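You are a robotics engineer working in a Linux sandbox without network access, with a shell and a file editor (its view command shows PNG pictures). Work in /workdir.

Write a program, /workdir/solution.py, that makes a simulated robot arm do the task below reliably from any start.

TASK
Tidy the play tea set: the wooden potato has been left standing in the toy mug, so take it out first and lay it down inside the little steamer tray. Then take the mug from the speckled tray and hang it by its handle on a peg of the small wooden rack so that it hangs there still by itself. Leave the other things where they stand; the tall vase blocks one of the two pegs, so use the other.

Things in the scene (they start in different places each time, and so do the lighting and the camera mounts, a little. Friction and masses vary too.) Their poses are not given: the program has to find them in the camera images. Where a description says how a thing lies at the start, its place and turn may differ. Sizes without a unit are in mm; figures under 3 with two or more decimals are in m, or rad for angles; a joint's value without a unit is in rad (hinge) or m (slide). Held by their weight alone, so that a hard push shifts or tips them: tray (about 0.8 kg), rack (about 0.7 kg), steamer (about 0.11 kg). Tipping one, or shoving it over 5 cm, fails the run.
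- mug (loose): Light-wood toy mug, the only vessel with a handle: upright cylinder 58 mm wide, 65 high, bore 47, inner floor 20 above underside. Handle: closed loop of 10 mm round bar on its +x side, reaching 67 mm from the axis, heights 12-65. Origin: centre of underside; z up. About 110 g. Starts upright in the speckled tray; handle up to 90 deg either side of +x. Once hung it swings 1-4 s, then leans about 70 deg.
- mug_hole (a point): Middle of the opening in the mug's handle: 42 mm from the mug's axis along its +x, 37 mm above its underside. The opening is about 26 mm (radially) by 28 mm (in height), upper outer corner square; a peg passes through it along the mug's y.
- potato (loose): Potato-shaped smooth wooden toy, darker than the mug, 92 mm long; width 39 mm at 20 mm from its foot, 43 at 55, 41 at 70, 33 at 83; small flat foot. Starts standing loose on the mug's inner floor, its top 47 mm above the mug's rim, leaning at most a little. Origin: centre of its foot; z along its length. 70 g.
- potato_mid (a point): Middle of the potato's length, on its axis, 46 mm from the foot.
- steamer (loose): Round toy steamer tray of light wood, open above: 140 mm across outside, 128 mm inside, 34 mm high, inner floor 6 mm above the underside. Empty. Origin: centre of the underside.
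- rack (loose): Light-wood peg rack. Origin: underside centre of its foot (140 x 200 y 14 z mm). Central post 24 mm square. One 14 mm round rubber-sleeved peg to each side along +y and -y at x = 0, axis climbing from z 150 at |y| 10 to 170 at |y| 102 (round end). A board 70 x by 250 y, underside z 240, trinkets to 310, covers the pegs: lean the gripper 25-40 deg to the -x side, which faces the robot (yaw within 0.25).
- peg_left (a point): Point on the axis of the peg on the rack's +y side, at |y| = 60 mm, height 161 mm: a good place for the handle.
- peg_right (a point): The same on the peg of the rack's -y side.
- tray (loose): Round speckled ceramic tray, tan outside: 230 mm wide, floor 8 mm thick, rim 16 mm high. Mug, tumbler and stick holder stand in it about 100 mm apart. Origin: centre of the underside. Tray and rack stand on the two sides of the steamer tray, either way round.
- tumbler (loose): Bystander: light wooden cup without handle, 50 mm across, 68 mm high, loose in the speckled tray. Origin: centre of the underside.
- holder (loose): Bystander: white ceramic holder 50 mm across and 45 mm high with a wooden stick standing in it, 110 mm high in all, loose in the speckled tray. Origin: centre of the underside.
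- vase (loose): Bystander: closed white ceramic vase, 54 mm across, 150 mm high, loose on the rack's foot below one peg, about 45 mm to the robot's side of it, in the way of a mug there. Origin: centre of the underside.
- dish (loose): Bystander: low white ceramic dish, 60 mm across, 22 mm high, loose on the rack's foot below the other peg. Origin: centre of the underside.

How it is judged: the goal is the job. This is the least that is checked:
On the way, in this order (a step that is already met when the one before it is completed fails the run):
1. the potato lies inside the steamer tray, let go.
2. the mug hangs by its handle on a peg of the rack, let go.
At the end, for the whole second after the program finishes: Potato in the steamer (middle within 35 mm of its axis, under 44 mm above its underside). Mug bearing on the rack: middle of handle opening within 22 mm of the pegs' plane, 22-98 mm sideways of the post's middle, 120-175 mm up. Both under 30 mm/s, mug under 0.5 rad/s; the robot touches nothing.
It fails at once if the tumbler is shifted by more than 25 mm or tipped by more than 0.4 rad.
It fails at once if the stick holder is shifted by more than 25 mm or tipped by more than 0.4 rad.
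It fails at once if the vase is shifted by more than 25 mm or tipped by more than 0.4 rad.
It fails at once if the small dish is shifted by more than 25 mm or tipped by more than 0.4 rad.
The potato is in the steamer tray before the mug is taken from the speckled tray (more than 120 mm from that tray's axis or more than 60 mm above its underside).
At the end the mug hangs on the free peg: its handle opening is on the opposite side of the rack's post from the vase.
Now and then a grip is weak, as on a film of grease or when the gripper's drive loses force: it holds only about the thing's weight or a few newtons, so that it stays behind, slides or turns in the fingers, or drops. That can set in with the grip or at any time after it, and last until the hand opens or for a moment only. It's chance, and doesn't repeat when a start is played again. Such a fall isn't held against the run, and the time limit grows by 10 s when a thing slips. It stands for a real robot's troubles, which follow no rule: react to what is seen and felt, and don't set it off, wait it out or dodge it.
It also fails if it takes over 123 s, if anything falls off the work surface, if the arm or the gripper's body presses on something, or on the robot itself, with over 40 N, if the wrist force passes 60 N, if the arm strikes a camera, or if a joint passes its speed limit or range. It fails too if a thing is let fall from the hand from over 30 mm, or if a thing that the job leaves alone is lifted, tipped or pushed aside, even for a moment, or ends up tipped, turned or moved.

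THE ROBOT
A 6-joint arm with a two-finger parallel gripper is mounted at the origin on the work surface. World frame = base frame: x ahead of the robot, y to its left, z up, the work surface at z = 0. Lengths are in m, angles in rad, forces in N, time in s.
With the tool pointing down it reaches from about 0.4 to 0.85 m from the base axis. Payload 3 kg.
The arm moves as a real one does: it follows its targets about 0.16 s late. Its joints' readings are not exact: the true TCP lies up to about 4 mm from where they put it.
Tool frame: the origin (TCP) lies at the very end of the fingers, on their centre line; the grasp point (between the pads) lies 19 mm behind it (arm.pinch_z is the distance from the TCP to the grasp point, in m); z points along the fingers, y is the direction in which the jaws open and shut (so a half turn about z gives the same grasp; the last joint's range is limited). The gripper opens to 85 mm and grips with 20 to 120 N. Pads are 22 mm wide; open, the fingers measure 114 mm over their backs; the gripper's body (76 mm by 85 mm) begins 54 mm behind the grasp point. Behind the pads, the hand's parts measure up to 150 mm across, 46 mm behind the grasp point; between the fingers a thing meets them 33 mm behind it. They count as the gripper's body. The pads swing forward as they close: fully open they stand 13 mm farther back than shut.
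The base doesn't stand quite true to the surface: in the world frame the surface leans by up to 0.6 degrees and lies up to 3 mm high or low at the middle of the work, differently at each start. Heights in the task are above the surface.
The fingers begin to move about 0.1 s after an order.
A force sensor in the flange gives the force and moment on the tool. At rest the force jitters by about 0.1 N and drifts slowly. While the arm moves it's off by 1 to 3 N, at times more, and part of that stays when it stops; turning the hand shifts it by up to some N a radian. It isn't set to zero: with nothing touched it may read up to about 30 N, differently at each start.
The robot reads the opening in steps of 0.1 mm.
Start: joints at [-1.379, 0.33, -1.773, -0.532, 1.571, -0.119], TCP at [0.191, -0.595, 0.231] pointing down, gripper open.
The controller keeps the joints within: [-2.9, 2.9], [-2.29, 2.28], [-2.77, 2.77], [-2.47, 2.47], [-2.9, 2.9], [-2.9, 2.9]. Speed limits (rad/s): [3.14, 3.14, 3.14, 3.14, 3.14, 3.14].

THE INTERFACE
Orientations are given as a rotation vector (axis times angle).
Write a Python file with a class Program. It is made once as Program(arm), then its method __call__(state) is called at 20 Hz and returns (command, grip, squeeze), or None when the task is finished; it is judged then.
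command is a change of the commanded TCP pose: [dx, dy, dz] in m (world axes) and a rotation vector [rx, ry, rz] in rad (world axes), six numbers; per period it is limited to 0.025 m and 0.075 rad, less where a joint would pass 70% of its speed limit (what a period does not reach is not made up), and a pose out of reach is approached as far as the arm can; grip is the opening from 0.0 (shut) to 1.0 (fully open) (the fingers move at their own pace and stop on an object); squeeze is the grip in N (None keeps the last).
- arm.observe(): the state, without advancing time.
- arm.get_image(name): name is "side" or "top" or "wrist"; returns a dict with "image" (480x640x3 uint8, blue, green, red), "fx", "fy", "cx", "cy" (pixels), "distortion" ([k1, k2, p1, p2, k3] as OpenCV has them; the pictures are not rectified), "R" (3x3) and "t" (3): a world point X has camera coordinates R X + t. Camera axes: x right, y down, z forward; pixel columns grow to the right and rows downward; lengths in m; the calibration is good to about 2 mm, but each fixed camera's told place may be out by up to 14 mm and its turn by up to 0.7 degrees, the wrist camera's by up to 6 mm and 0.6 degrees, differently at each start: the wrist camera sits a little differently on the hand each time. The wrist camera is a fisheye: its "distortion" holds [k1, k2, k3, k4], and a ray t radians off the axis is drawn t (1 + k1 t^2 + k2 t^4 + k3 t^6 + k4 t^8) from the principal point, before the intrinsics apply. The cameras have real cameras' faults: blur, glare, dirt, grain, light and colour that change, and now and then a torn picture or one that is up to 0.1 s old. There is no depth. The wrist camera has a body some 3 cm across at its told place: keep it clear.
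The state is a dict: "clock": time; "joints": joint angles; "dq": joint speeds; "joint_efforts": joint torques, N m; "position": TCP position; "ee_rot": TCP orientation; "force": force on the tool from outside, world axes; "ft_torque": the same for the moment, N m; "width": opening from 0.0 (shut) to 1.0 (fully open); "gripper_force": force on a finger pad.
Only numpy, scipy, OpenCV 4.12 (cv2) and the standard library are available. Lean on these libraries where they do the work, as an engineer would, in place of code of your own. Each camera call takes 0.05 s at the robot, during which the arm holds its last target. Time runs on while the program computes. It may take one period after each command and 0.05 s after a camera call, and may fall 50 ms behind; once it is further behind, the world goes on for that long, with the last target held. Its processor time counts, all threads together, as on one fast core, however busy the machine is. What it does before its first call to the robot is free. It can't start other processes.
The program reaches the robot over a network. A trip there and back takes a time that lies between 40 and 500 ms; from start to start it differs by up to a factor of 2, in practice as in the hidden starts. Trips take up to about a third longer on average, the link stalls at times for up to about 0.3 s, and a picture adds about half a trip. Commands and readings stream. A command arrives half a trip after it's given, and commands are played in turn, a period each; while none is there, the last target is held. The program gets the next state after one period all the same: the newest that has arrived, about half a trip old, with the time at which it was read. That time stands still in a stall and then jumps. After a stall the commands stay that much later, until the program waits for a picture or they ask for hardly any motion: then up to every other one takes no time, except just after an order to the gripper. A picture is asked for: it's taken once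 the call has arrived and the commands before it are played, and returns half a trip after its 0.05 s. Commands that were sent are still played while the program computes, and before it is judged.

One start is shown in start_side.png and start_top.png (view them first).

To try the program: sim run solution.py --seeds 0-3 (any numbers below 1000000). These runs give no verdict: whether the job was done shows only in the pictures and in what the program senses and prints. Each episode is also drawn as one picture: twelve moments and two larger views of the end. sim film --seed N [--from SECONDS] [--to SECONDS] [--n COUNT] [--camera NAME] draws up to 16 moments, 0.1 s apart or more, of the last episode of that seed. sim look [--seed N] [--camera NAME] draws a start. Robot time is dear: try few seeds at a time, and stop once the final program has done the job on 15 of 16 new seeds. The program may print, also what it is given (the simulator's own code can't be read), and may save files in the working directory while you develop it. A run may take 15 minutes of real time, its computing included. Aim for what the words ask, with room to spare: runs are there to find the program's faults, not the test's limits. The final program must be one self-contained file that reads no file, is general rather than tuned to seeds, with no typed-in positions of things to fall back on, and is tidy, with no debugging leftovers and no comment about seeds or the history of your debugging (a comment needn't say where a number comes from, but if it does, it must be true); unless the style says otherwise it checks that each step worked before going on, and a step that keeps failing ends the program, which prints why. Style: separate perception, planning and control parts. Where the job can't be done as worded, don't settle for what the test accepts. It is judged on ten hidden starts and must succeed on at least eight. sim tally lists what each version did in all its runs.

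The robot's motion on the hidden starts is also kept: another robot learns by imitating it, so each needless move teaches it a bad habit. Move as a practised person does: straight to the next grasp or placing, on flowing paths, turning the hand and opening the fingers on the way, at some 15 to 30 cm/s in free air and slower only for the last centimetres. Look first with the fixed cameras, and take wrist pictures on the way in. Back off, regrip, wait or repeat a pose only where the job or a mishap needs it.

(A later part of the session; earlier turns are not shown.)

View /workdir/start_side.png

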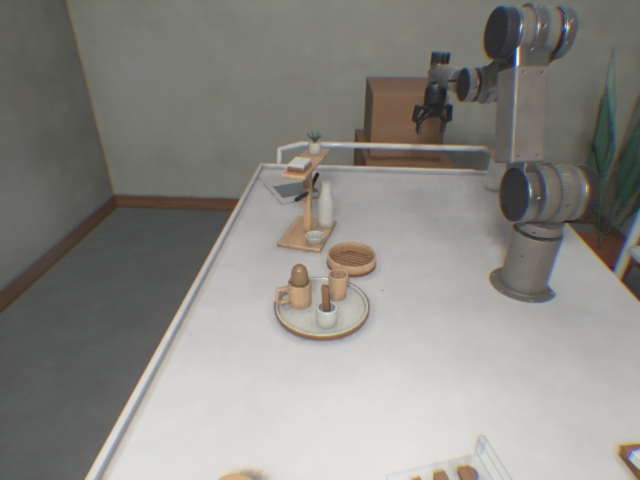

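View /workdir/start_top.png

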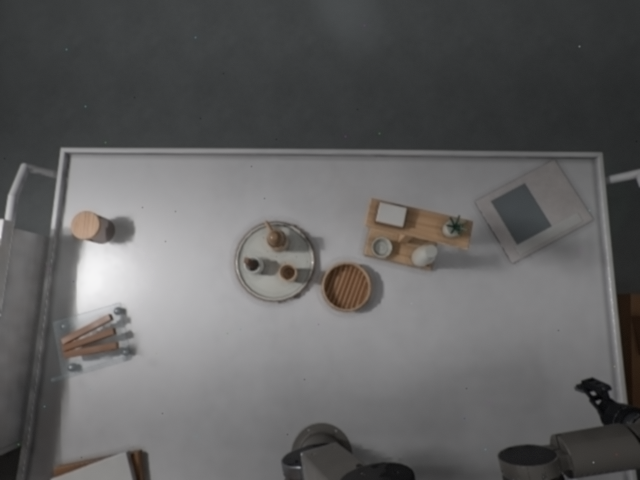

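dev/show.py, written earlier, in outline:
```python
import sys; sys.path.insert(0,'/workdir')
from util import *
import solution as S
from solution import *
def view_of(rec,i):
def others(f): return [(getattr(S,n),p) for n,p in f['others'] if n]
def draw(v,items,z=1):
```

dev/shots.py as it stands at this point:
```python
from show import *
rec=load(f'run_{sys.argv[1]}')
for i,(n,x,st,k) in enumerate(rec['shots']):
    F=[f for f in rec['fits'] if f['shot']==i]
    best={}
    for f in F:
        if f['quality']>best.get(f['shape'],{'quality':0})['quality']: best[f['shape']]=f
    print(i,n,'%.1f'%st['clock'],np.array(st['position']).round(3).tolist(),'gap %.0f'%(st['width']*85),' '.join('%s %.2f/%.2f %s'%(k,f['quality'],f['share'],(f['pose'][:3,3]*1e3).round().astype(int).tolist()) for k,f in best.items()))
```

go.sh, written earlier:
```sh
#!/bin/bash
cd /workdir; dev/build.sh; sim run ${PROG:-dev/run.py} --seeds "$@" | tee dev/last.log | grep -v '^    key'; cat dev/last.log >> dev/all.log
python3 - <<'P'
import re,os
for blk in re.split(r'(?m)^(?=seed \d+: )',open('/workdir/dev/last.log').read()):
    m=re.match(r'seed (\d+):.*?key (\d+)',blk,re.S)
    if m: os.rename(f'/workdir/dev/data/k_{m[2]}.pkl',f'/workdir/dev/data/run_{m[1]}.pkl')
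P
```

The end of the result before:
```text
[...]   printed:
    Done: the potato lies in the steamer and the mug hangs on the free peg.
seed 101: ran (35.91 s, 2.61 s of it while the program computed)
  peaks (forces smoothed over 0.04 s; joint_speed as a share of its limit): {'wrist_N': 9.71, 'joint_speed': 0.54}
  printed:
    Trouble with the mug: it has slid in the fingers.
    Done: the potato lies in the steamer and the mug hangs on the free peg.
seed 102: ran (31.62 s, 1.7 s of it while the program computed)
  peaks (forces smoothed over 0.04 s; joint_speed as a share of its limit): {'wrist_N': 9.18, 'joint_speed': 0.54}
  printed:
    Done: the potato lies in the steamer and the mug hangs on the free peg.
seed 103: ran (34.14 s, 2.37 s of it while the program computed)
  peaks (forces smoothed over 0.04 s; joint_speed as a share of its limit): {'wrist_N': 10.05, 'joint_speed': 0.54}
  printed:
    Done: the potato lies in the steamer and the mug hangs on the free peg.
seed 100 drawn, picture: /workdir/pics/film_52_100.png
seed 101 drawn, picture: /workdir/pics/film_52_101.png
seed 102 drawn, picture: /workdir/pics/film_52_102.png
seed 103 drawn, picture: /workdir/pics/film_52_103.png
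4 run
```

```bash
cd /workdir && wc -l dev/p?_*.py; cat > dev/ends.py <<'P'
import sys,cv2,glob,numpy as np
T=[]
for s in sys.argv[1:]:
    f=sorted(glob.glob(f'/workdir/pics/film_*_{s}.png'),key=lambda p:int(p.split('_')[-2]))[-1]; im=cv2.imread(f)[675:]
    cv2.putText(im,s,(10,60),0,1.2,(0,255,255),2); T.append(im)
cv2.imwrite('/workdir/pics/a.png',np.vstack([np.hstack(T[i:i+2]) for i in range(0,len(T),2)]))
P
python3 dev/ends.py 100 101 102 103; sim tally | tail -2
```

View /workdir/pics/a.png

```text
  191 dev/p0_head.py
  222 dev/p1_percept.py
  451 dev/p2_survey.py
  488 dev/p3_plan.py
  414 dev/p4_ctrl.py
 1766 total
version 20, dev/inject.py: 1 runs, on seeds 18; peak wrist force 10 N, highest fall 92 mm, largest shift of a thing to be left alone 0 mm
version 21, solution.py as it stands: 4 runs, on seeds 100-103; peak wrist force 10 N, highest fall 4 mm, largest shift of a thing to be left alone 0 mm
```

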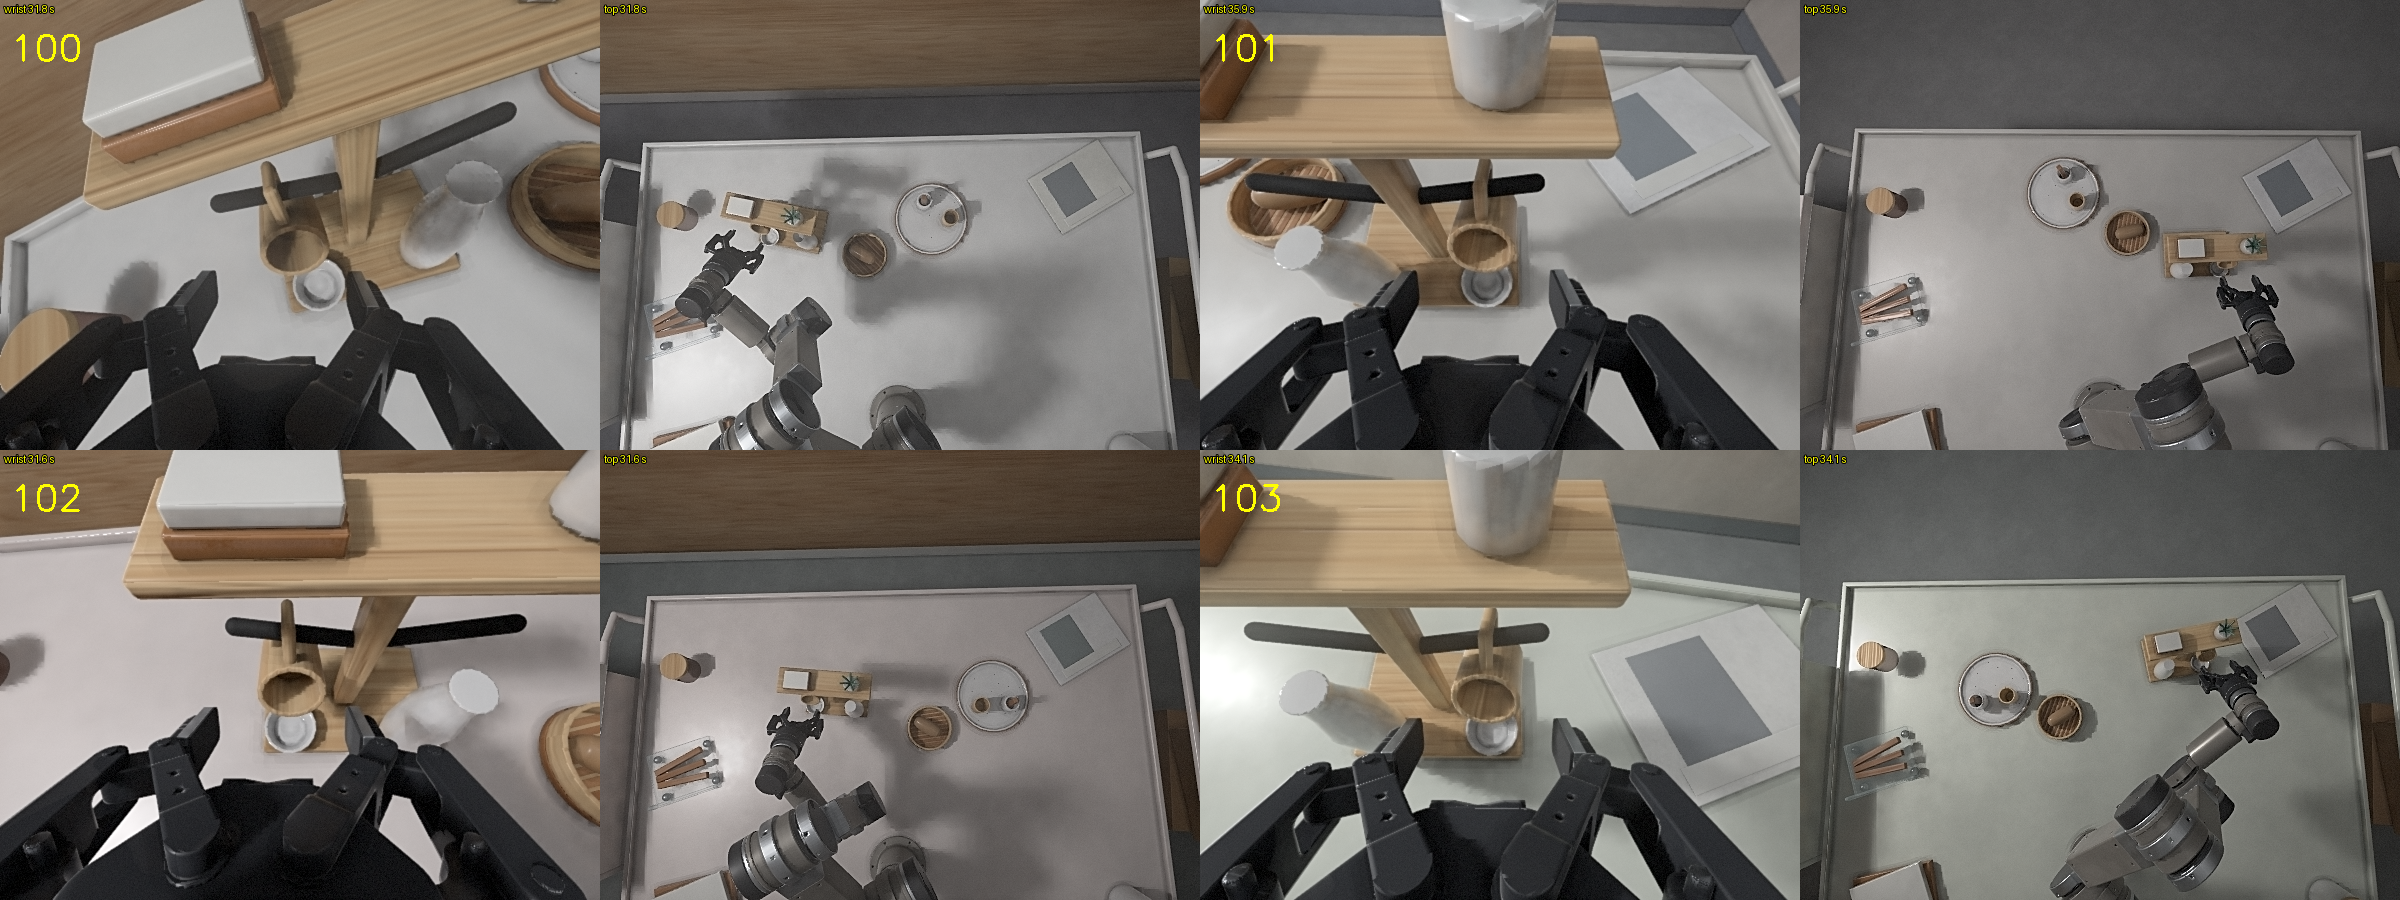

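```bash
cd /workdir && sim film --seed 101 --from 17.5 --to 25 --n 16 --camera wrist; sim run solution.py --seeds 104-109 | tee dev/final2.log; python3 dev/ends.py 104 105 106 107 108 109; ls -t pics/part_* | head -1
```

View /workdir/pics/a.png

```text
picture: /workdir/pics/part_2_101.png
seed 104: ran (32.51 s, 2.01 s of it while the program computed)
  peaks (forces smoothed over 0.04 s; joint_speed as a share of its limit): {'wrist_N': 9.86, 'joint_speed': 0.54}
  printed:
    Trouble with the mug: it has slid in the fingers.
    Done: the potato lies in the steamer and the mug hangs on the free peg.
seed 105: ran (30.6 s, 2.34 s of it while the program computed)
  peaks (forces smoothed over 0.04 s; joint_speed as a share of its limit): {'wrist_N': 8.14, 'joint_speed': 0.53}
  printed:
    Done: the potato lies in the steamer and the mug hangs on the free peg.
seed 106: ran (30.46 s, 2.25 s of it while the program computed)
  peaks (forces smoothed over 0.04 s; joint_speed as a share of its limit): {'wrist_N': 6.75, 'joint_speed': 0.5}
  printed:
    Done: the potato lies in the steamer and the mug hangs on the free peg.
seed 107: ran (35.41 s, 2.16 s of it while the program computed)
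  peaks (forces smoothed over 0.04 s; joint_speed as a share of its limit): {'wrist_N': 9.81, 'joint_speed': 0.55}
  printed:
    Trouble with the potato: it slipped out of the fingers.
    Done: the potato lies in the steamer and the mug hangs on the free peg.
seed 108: ran (29.99 s, 1.93 s of it while the program computed)
  peaks (forces smoothed over 0.04 s; joint_speed as a share of its limit): {'wrist_N': 8.89, 'joint_speed': 0.54}
  printed:
    Done: the potato lies in the steamer and the mug hangs on the free peg.
seed 109: ran (30.41 s, 2.22 s of it while the program computed)
  peaks (forces smoothed over 0.04 s; joint_speed as a share of its limit): {'wrist_N': 11.07, 'joint_speed': 0.52}
  printed:
    Done: the potato lies in the steamer and the mug hangs on the free peg.
seed 104 drawn, picture: /workdir/pics/film_58_104.png
seed 105 drawn, picture: /workdir/pics/film_58_105.png
seed 106 drawn, picture: /workdir/pics/film_58_106.png
seed 107 drawn, picture: /workdir/pics/film_58_107.png
seed 108 drawn, picture: /workdir/pics/film_58_108.png
seed 109 drawn, picture: /workdir/pics/film_58_109.png
6 run
pics/part_2_101.png
```

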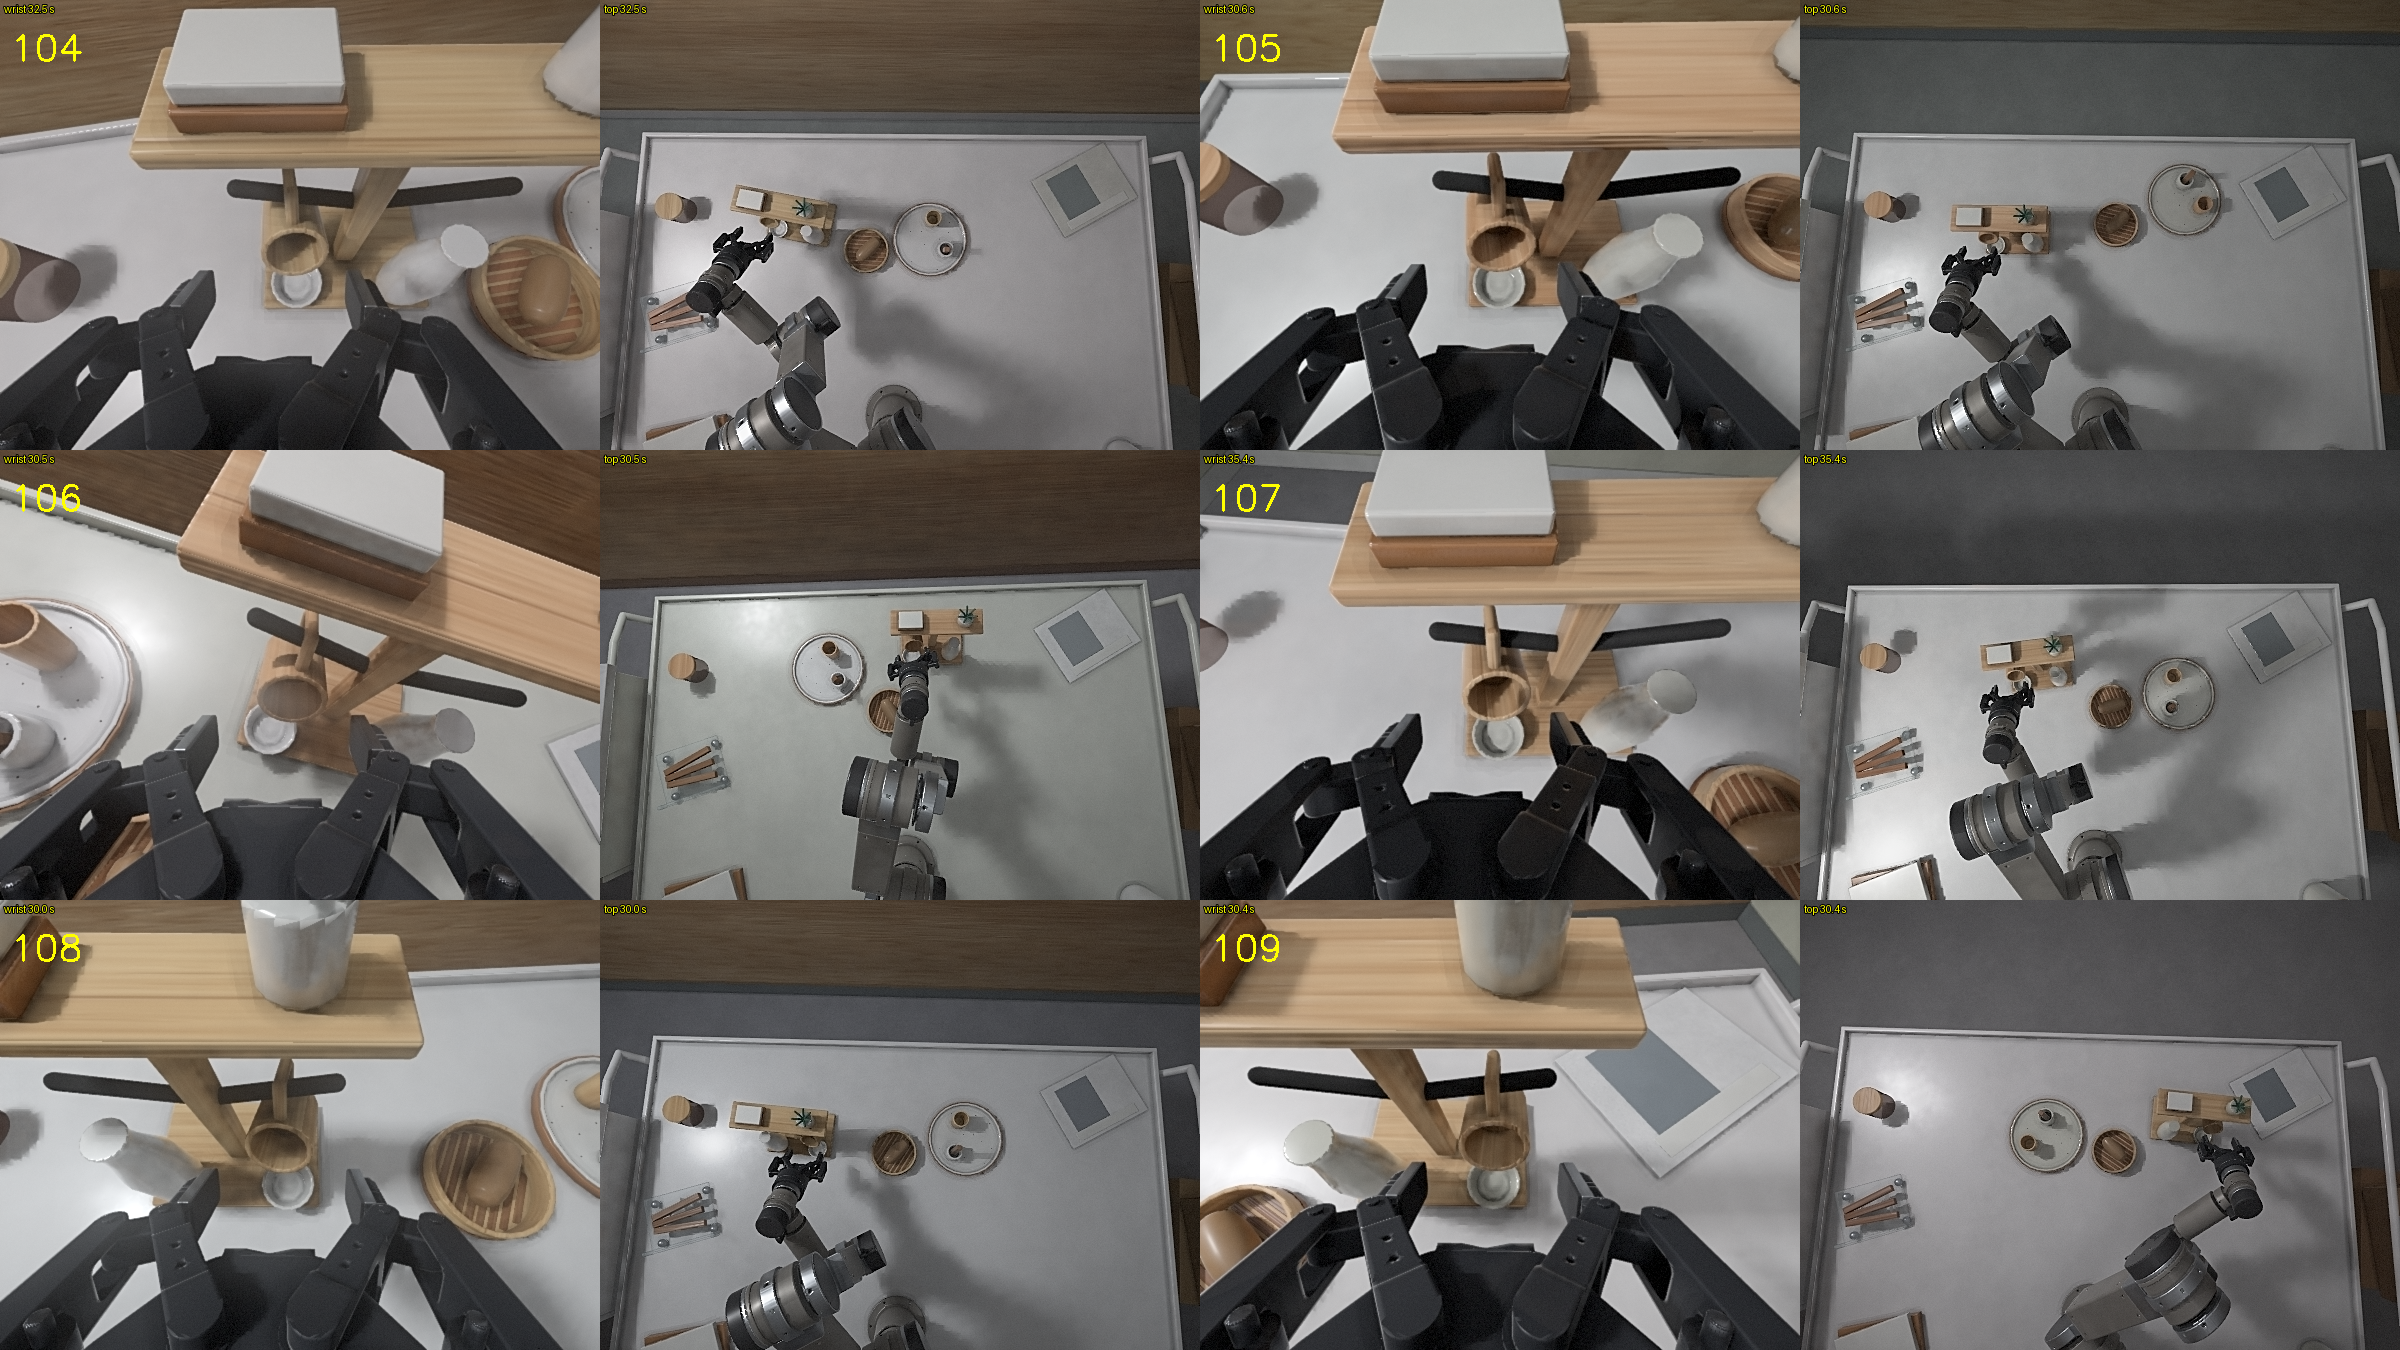

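View /workdir/pics/part_2_101.png

```bash
cd /workdir && sim film --seed 104 --from 16 --to 23.5 --n 16 --camera wrist; cd dev; export OMP_NUM_THREADS=1 OPENBLAS_NUM_THREADS=1; python3 - <<'P'
from show import *
for s in range(23):
    try: rec=load(f'run_{s}')
    except Exception: continue
    rk=[f for f in rec['fits'] if f['shape']=='RACK' and f['hand'] is not None]
    if not rk: continue
    f=[f for f in rec['fits'] if f['shape']=='MUG' and f['shot']==rk[0]['shot']][0]
    d=transform(np.linalg.inv(f['hand'])@f['pose'],MUG_HOLE)-transform(np.linalg.inv(f['hand'])@f['guess'],MUG_HOLE)
    print(s,d*1e3,round(np.linalg.norm(d)*1e3,1))
P
```

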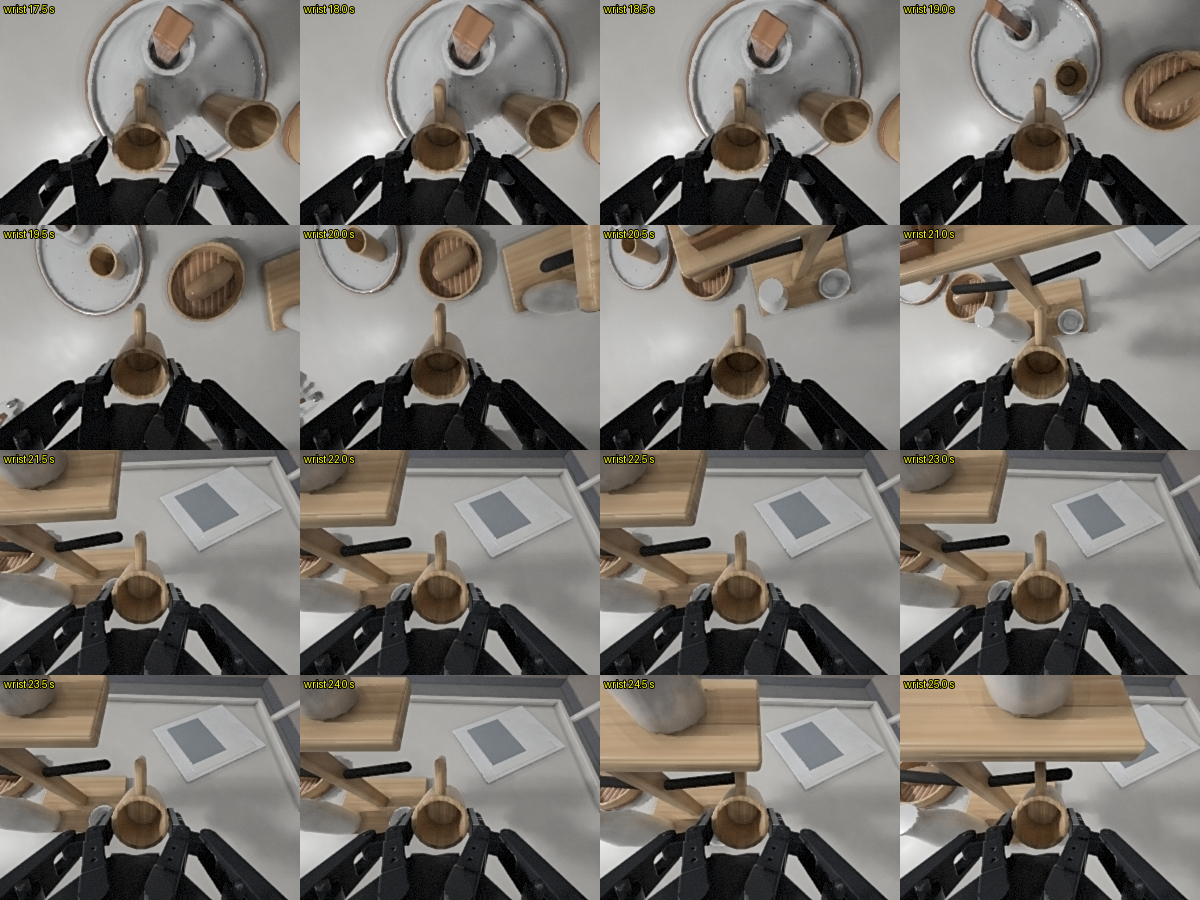

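```text
picture: /workdir/pics/part_3_104.png
0 [ 0.65  0.12 -0.63] 0.9
1 [-0.25 -0.28 -0.26] 0.5
2 [-0.18 -0.16  0.27] 0.4
3 [ 0.43 -0.27  0.17] 0.5
4 [ 0.33 -0.46  0.05] 0.6
5 [ 0.41  0.35 -0.7 ] 0.9
6 [-0.03 -0.29  1.8 ] 1.8
7 [ 0.59 -0.15 -1.03] 1.2
8 [-0.26 -0.16  1.68] 1.7
9 [-0.88 -0.06  1.44] 1.7
10 [-0.35 -0.26  1.66] 1.7
11 [ 0.14 -0.23  2.16] 2.2
12 [-0.1  -0.06  0.93] 0.9
13 [0.66 0.35 0.79] 1.1
14 [1.32 0.37 1.21] 1.8
15 [ 1.1  -0.27  0.4 ] 1.2
16 [-0.68 -0.27  1.51] 1.7
18 [-0.36 -0.05  1.8 ] 1.8
19 [-3.89 -2.03 11.91] 12.7
20 [0.37 0.04 0.72] 0.8
21 [1.65 1.28 0.79] 2.2
22 [0.51 0.   2.  ] 2.1
```

```bash
cd /workdir/dev; export OMP_NUM_THREADS=1 OPENBLAS_NUM_THREADS=1; ./go.sh 101,104; cat > t_slid.py <<'P'
from show import *
for s in sys.argv[1:]:
    rec=load(f'run_{s}')
    rk=[f for f in rec['fits'] if f['shape']=='RACK' and f['hand'] is not None]
    for f in [f for f in rec['fits'] if f['shape']=='MUG' and rk[0]['shot']-1<=f['shot']<=rk[-1]['shot']]:
        a,b=(np.linalg.inv(f['hand'])@f[k] for k in ('pose','guess'))
        print(s,f['shot'],round(f['quality'],2),(transform(a,MUG_HOLE)-transform(b,MUG_HOLE))*1e3,Rotation.from_matrix(a[:3,:3]@b[:3,:3].T).as_rotvec(),f['pose'][:3,3]*1e3)
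P
python3 t_slid.py 101 104
```

View /workdir/pics/part_3_104.png

```text
seed 101: ran (33.71 s, 2.48 s of it while the program computed)
  peaks (forces smoothed over 0.04 s; joint_speed as a share of its limit): {'wrist_N': 9.73, 'joint_speed': 0.54}
  printed:
    [31.7] Done: the potato lies in the steamer and the mug hangs on the free peg.
seed 104: ran (31.34 s, 2.17 s of it while the program computed)
  peaks (forces smoothed over 0.04 s; joint_speed as a share of its limit): {'wrist_N': 9.99, 'joint_speed': 0.54}
  printed:
    [29.2] Done: the potato lies in the steamer and the mug hangs on the free peg.
seed 101 drawn, picture: /workdir/pics/film_60_101.png
seed 104 drawn, picture: /workdir/pics/film_60_104.png
2 run
101 6 0.86 [-1.58  2.33 -0.55] [0.   0.   0.01] [643.81 183.24   3.33]
101 7 0.73 [ 0.81 -0.19  1.16] [-0.   -0.01  0.  ] [ 450.83 -436.17  120.25]
101 8 0.65 [ 0.05  0.08 -0.1 ] [ 0. -0.  0.] [ 464.68 -359.22  102.19]
104 6 0.81 [ 2.64 -0.31 -0.1 ] [ 0.   -0.    0.01] [506.88 -60.75   4.91]
104 7 0.65 [-0.84 -0.41  2.03] [-0.   -0.01 -0.  ] [559.04 424.57 116.42]
104 8 0.57 [ 0.04 -0.2  -0.02] [-0.01 -0.   -0.01] [600.04 362.26 105.41]
```

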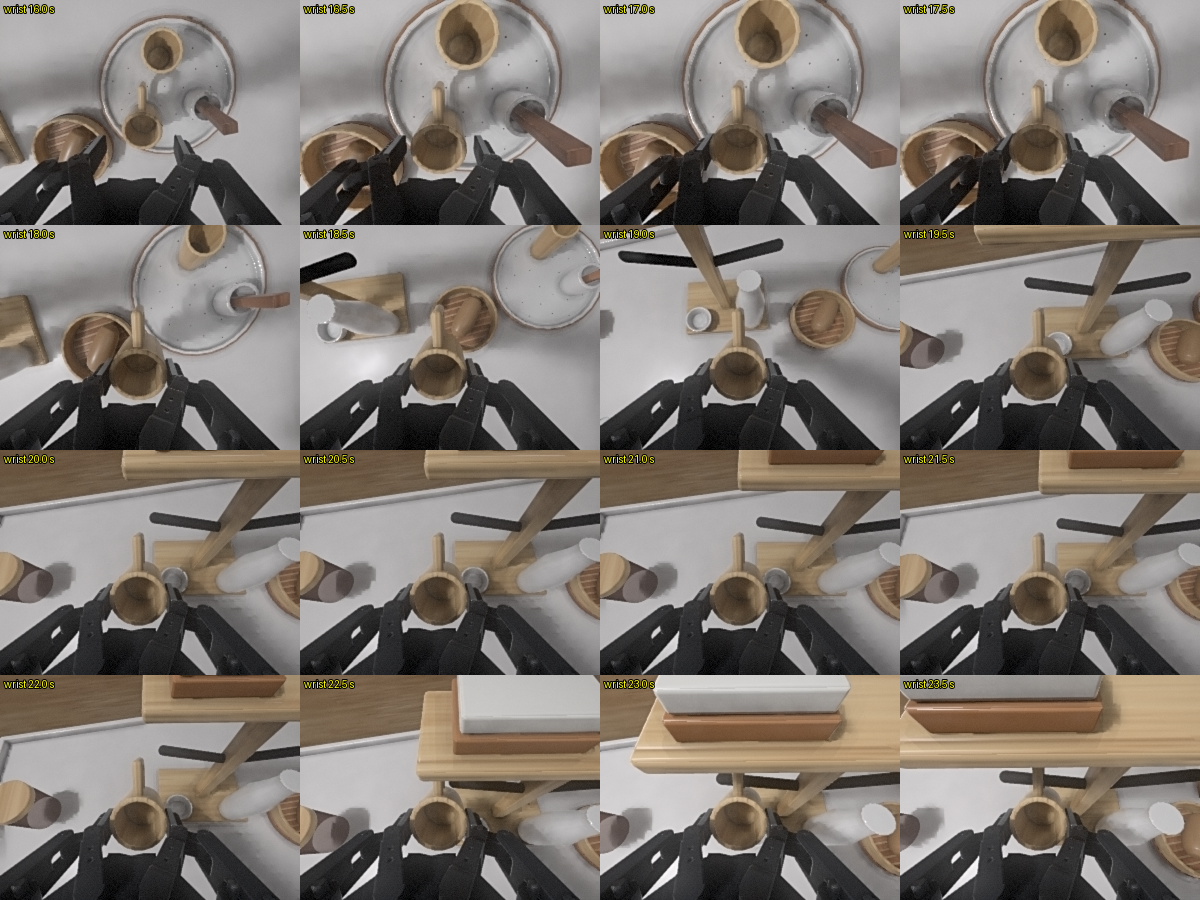

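```bash
cd /workdir && sim run solution.py --seeds 110-115 | tee dev/final3.log; python3 dev/ends.py 110 111 112 113 114 115; sim tally
```

View /workdir/pics/a.png

```text
seed 110: ran (38.07 s, 2.9 s of it while the program computed)
  peaks (forces smoothed over 0.04 s; joint_speed as a share of its limit): {'wrist_N': 8.95, 'joint_speed': 0.54}
  printed:
    Trouble with the mug: it has slid in the fingers.
    Done: the potato lies in the steamer and the mug hangs on the free peg.
seed 111: ran (49.63 s, 3.98 s of it while the program computed)
  peaks (forces smoothed over 0.04 s; joint_speed as a share of its limit): {'wrist_N': 10.03, 'joint_speed': 0.55}
  printed:
    Trouble with the mug: its handle is not seen on the peg.
    Trouble with the mug: its handle is not seen on the peg.
    Done: the potato lies in the steamer and the mug hangs on the free peg.
seed 112: ran (31.5 s, 2.65 s of it while the program computed)
  peaks (forces smoothed over 0.04 s; joint_speed as a share of its limit): {'wrist_N': 9.67, 'joint_speed': 0.54}
  printed:
    Done: the potato lies in the steamer and the mug hangs on the free peg.
seed 113: ran (28.21 s, 1.94 s of it while the program computed)
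  peaks (forces smoothed over 0.04 s; joint_speed as a share of its limit): {'wrist_N': 9.74, 'joint_speed': 0.53}
  printed:
    Done: the potato lies in the steamer and the mug hangs on the free peg.
seed 114: ran (30.8 s, 2.1 s of it while the program computed)
  peaks (forces smoothed over 0.04 s; joint_speed as a share of its limit): {'wrist_N': 9.88, 'joint_speed': 0.43}
  printed:
    Done: the potato lies in the steamer and the mug hangs on the free peg.
seed 115: ran (32.63 s, 2.09 s of it while the program computed)
  peaks (forces smoothed over 0.04 s; joint_speed as a share of its limit): {'wrist_N': 9.33, 'joint_speed': 0.46}
  printed:
    Done: the potato lies in the steamer and the mug hangs on the free peg.
seed 110 drawn, picture: /workdir/pics/film_66_110.png
seed 111 drawn, picture: /workdir/pics/film_66_111.png
seed 112 drawn, picture: /workdir/pics/film_66_112.png
seed 113 drawn, picture: /workdir/pics/film_66_113.png
seed 114 drawn, picture: /workdir/pics/film_66_114.png
seed 115 drawn, picture: /workdir/pics/film_66_115.png
6 run
versions 1-10: 38 runs
version 11, dev/inject.py: 1 runs, on seeds 18; peak wrist force 14 N, highest fall 81 mm, largest shift of a thing to be left alone 0 mm
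version 12, dev/inject.py: 1 runs, on seeds 19; peak wrist force 10 N, highest fall 3 mm, largest shift of a thing to be left alone 0 mm
version 13, dev/inject.py: 1 runs, on seeds 20; peak wrist force 10 N, highest fall 3 mm, largest shift of a thing to be left alone 0 mm
version 14, dev/inject.py: 1 runs, on seeds 21; peak wrist force 10 N, highest fall 4 mm, largest shift of a thing to be left alone 0 mm
version 15, dev/inject.py: 1 runs, on seeds 18; peak wrist force 3 N, highest fall 91 mm, largest shift of a thing to be left alone 0 mm
version 16, dev/inject.py: 1 runs, on seeds 20; peak wrist force 5 N, highest fall 32 mm, largest shift of a thing to be left alone 0 mm
version 17, dev/inject.py: 1 runs, on seeds 18; peak wrist force 11 N, highest fall 108 mm, largest shift of a thing to be left alone 2 mm
version 18, dev/inject.py: 1 runs, on seeds 20; peak wrist force 23 N, highest fall 52 mm, largest shift of a thing to be left alone 0 mm
version 19, dev/inject.py: 1 runs, on seeds 22; peak wrist force 11 N, highest fall 71 mm, largest shift of a thing to be left alone 0 mm
version 20, dev/inject.py: 1 runs, on seeds 18; peak wrist force 10 N, highest fall 92 mm, largest shift of a thing to be left alone 0 mm
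version 21, solution.py as it stands: 16 runs, on seeds 100-115; peak wrist force 11 N, highest fall 4 mm, largest shift of a thing to be left alone 19 mm
version 22, dev/run.py: 2 runs, on seeds 101,104; peak wrist force 10 N, highest fall 4 mm, largest shift of a thing to be left alone 0 mm
```

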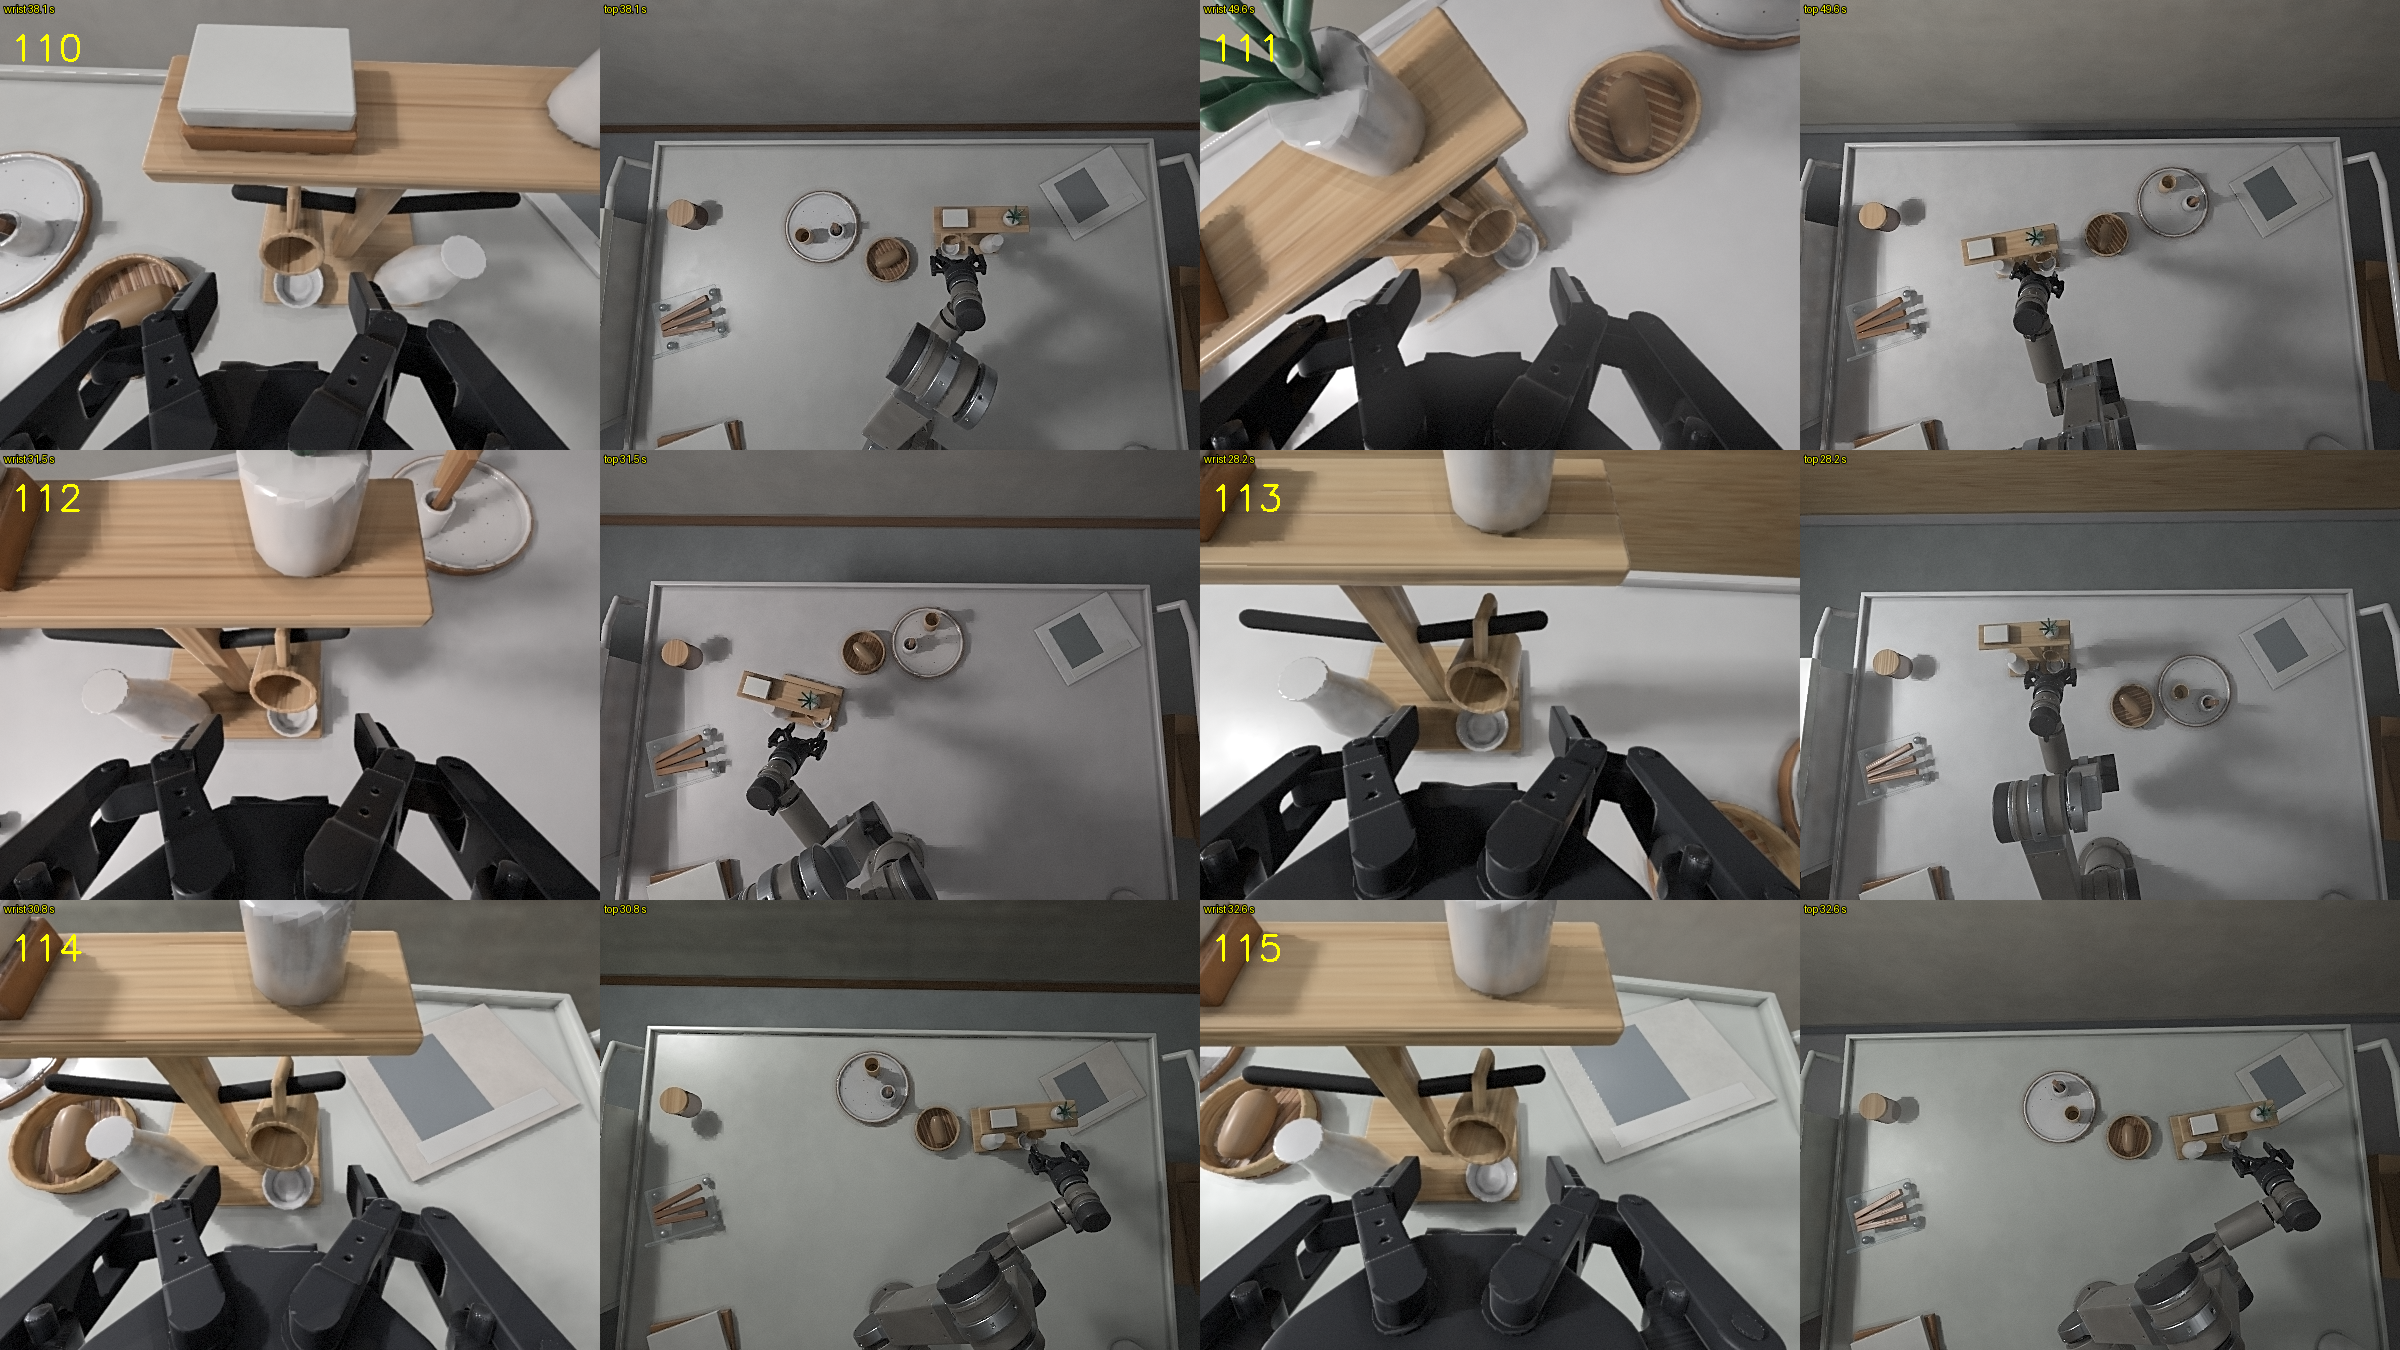

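```bash
cd /workdir && sim film --seed 111 --from 19 --to 42 --n 16 --camera wrist; python3 - <<'P'
import cv2,glob,os
f=sorted(glob.glob('/workdir/pics/part_*_111.png'))[-1]; os.system(f'cp {f} /workdir/pics/b.png')
P
cd dev; export OMP_NUM_THREADS=1 OPENBLAS_NUM_THREADS=1; ./go.sh 111; python3 shots.py 111; cd ..; sim tally | tail -1
```

View /workdir/pics/b.png

```text
picture: /workdir/pics/part_4_111.png
seed 111: ran (51.03 s, 4.67 s of it while the program computed)
  peaks (forces smoothed over 0.04 s; joint_speed as a share of its limit): {'wrist_N': 10.05, 'joint_speed': 0.55}
  printed:
    [25.3] Trouble with the mug: its handle is not seen on the peg.
    [32.5] Trouble with the mug: its handle is not seen on the peg.
    [48.9] Done: the potato lies in the steamer and the mug hangs on the free peg.
seed 111 drawn, picture: /workdir/pics/film_67_111.png
1 run
0 top 0.5 [0.191, -0.595, 0.231] gap 85 FULL_MUG 0.68/0.70 [616, -232, 8] STEAMER 0.47/1.00 [558, -50, 0] RACK 0.84/0.44 [501, 201, 0] TUMBLER 0.42/1.00 [714, -248, 8]
1 side 1.0 [0.191, -0.595, 0.231] gap 85 RACK 0.84/0.68 [507, 201, -3] VASE 0.43/1.00 [461, 254, 11]
2 wrist 2.0 [0.191, -0.595, 0.231] gap 85 None 0.88/1.00 [190, -593, 230]
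3 wrist 5.5 [0.59, -0.187, 0.149] gap 68 FULL_MUG 0.65/0.61 [616, -223, 7] POTATO 0.75/0.62 [616, -223, 27]
4 wrist 10.4 [0.562, -0.043, 0.085] gap 41 POTATO 0.85/0.85 [506, -31, 96] STEAMER 0.58/1.00 [557, -35, -1]
5 wrist 12.5 [0.562, -0.037, 0.02] gap 57 POTATO 0.54/0.66 [507, -18, 25]
6 wrist 15.0 [0.614, -0.22, 0.123] gap 76 MUG 0.83/0.77 [616, -221, 8] HOLDER 0.25/0.85 [652, -310, 8] TUMBLER 0.73/1.00 [717, -232, 7]
7 wrist 19.3 [0.42, 0.037, 0.177] gap 57 MUG 0.78/0.73 [427, 36, 142] RACK 0.91/0.33 [497, 217, -2]
8 wrist 22.0 [0.463, 0.149, 0.141] gap 57 MUG 0.73/0.34 [478, 149, 110] RACK 0.56/0.10 [503, 220, -2]
9 wrist 22.8 [0.463, 0.149, 0.141] gap 57 MUG 0.73/0.34 [478, 149, 110] RACK 0.54/0.09 [503, 220, -3]
10 wrist 23.5 [0.463, 0.149, 0.141] gap 57 MUG 0.69/0.34 [478, 149, 110] RACK 0.56/0.09 [503, 220, -2]
11 wrist 26.6 [0.418, 0.041, 0.175] gap 57 MUG 0.78/0.73 [424, 40, 141] RACK 0.78/0.30 [501, 220, 0]
12 wrist 29.3 [0.469, 0.152, 0.143] gap 57 MUG 0.76/0.34 [484, 152, 112] RACK 0.56/0.09 [506, 225, -2]
13 wrist 29.9 [0.469, 0.152, 0.143] gap 57 MUG 0.75/0.34 [484, 152, 112] RACK 0.57/0.09 [505, 225, 1]
14 wrist 30.7 [0.469, 0.152, 0.143] gap 57 MUG 0.75/0.34 [484, 152, 112] RACK 0.58/0.09 [505, 225, 1]
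15 wrist 33.8 [0.426, 0.043, 0.18] gap 57 MUG 0.79/0.72 [433, 41, 146] RACK 0.64/0.31 [506, 224, 2]
16 wrist 36.7 [0.475, 0.157, 0.143] gap 57 MUG 0.69/0.43 [492, 156, 112] RACK 0.59/0.17 [509, 224, 1]
17 wrist 38.8 [0.453, 0.155, 0.193] gap 74 MUG 0.33/0.62 [499, 168, 100]
18 wrist 39.7 [0.453, 0.155, 0.193] gap 74 MUG 0.39/0.55 [531, 180, 100]
19 wrist 40.5 [0.453, 0.155, 0.193] gap 74 MUG 0.31/0.48 [549, 157, 105]
20 wrist 41.5 [0.453, 0.155, 0.193] gap 74 MUG 0.36/0.49 [550, 160, 104]
21 wrist 42.2 [0.453, 0.155, 0.193] gap 74 MUG 0.36/0.56 [523, 167, 95]
22 wrist 43.1 [0.453, 0.155, 0.193] gap 74 MUG 0.52/0.47 [552, 177, 103]
23 wrist 44.0 [0.453, 0.155, 0.193] gap 74 MUG 0.57/0.47 [551, 170, 102]
24 wrist 45.0 [0.453, 0.155, 0.193] gap 74 MUG 0.48/0.50 [541, 173, 101]
25 wrist 45.8 [0.453, 0.155, 0.193] gap 74 MUG 0.63/0.53 [538, 172, 98]
26 wrist 46.7 [0.453, 0.155, 0.193] gap 74 MUG 0.69/0.52 [541, 172, 98]
27 wrist 47.7 [0.453, 0.155, 0.193] gap 74 MUG 0.51/0.50 [544, 175, 101]
28 wrist 48.5 [0.453, 0.155, 0.193] gap 74 MUG 0.54/0.51 [539, 174, 100]
29 wrist 49.6 [0.453, 0.155, 0.193] gap 74 
version 22, dev/run.py: 3 runs, on seeds 101,104,111; peak wrist force 10 N, highest fall 6 mm, largest shift of a thing to be left alone 18 mm
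```

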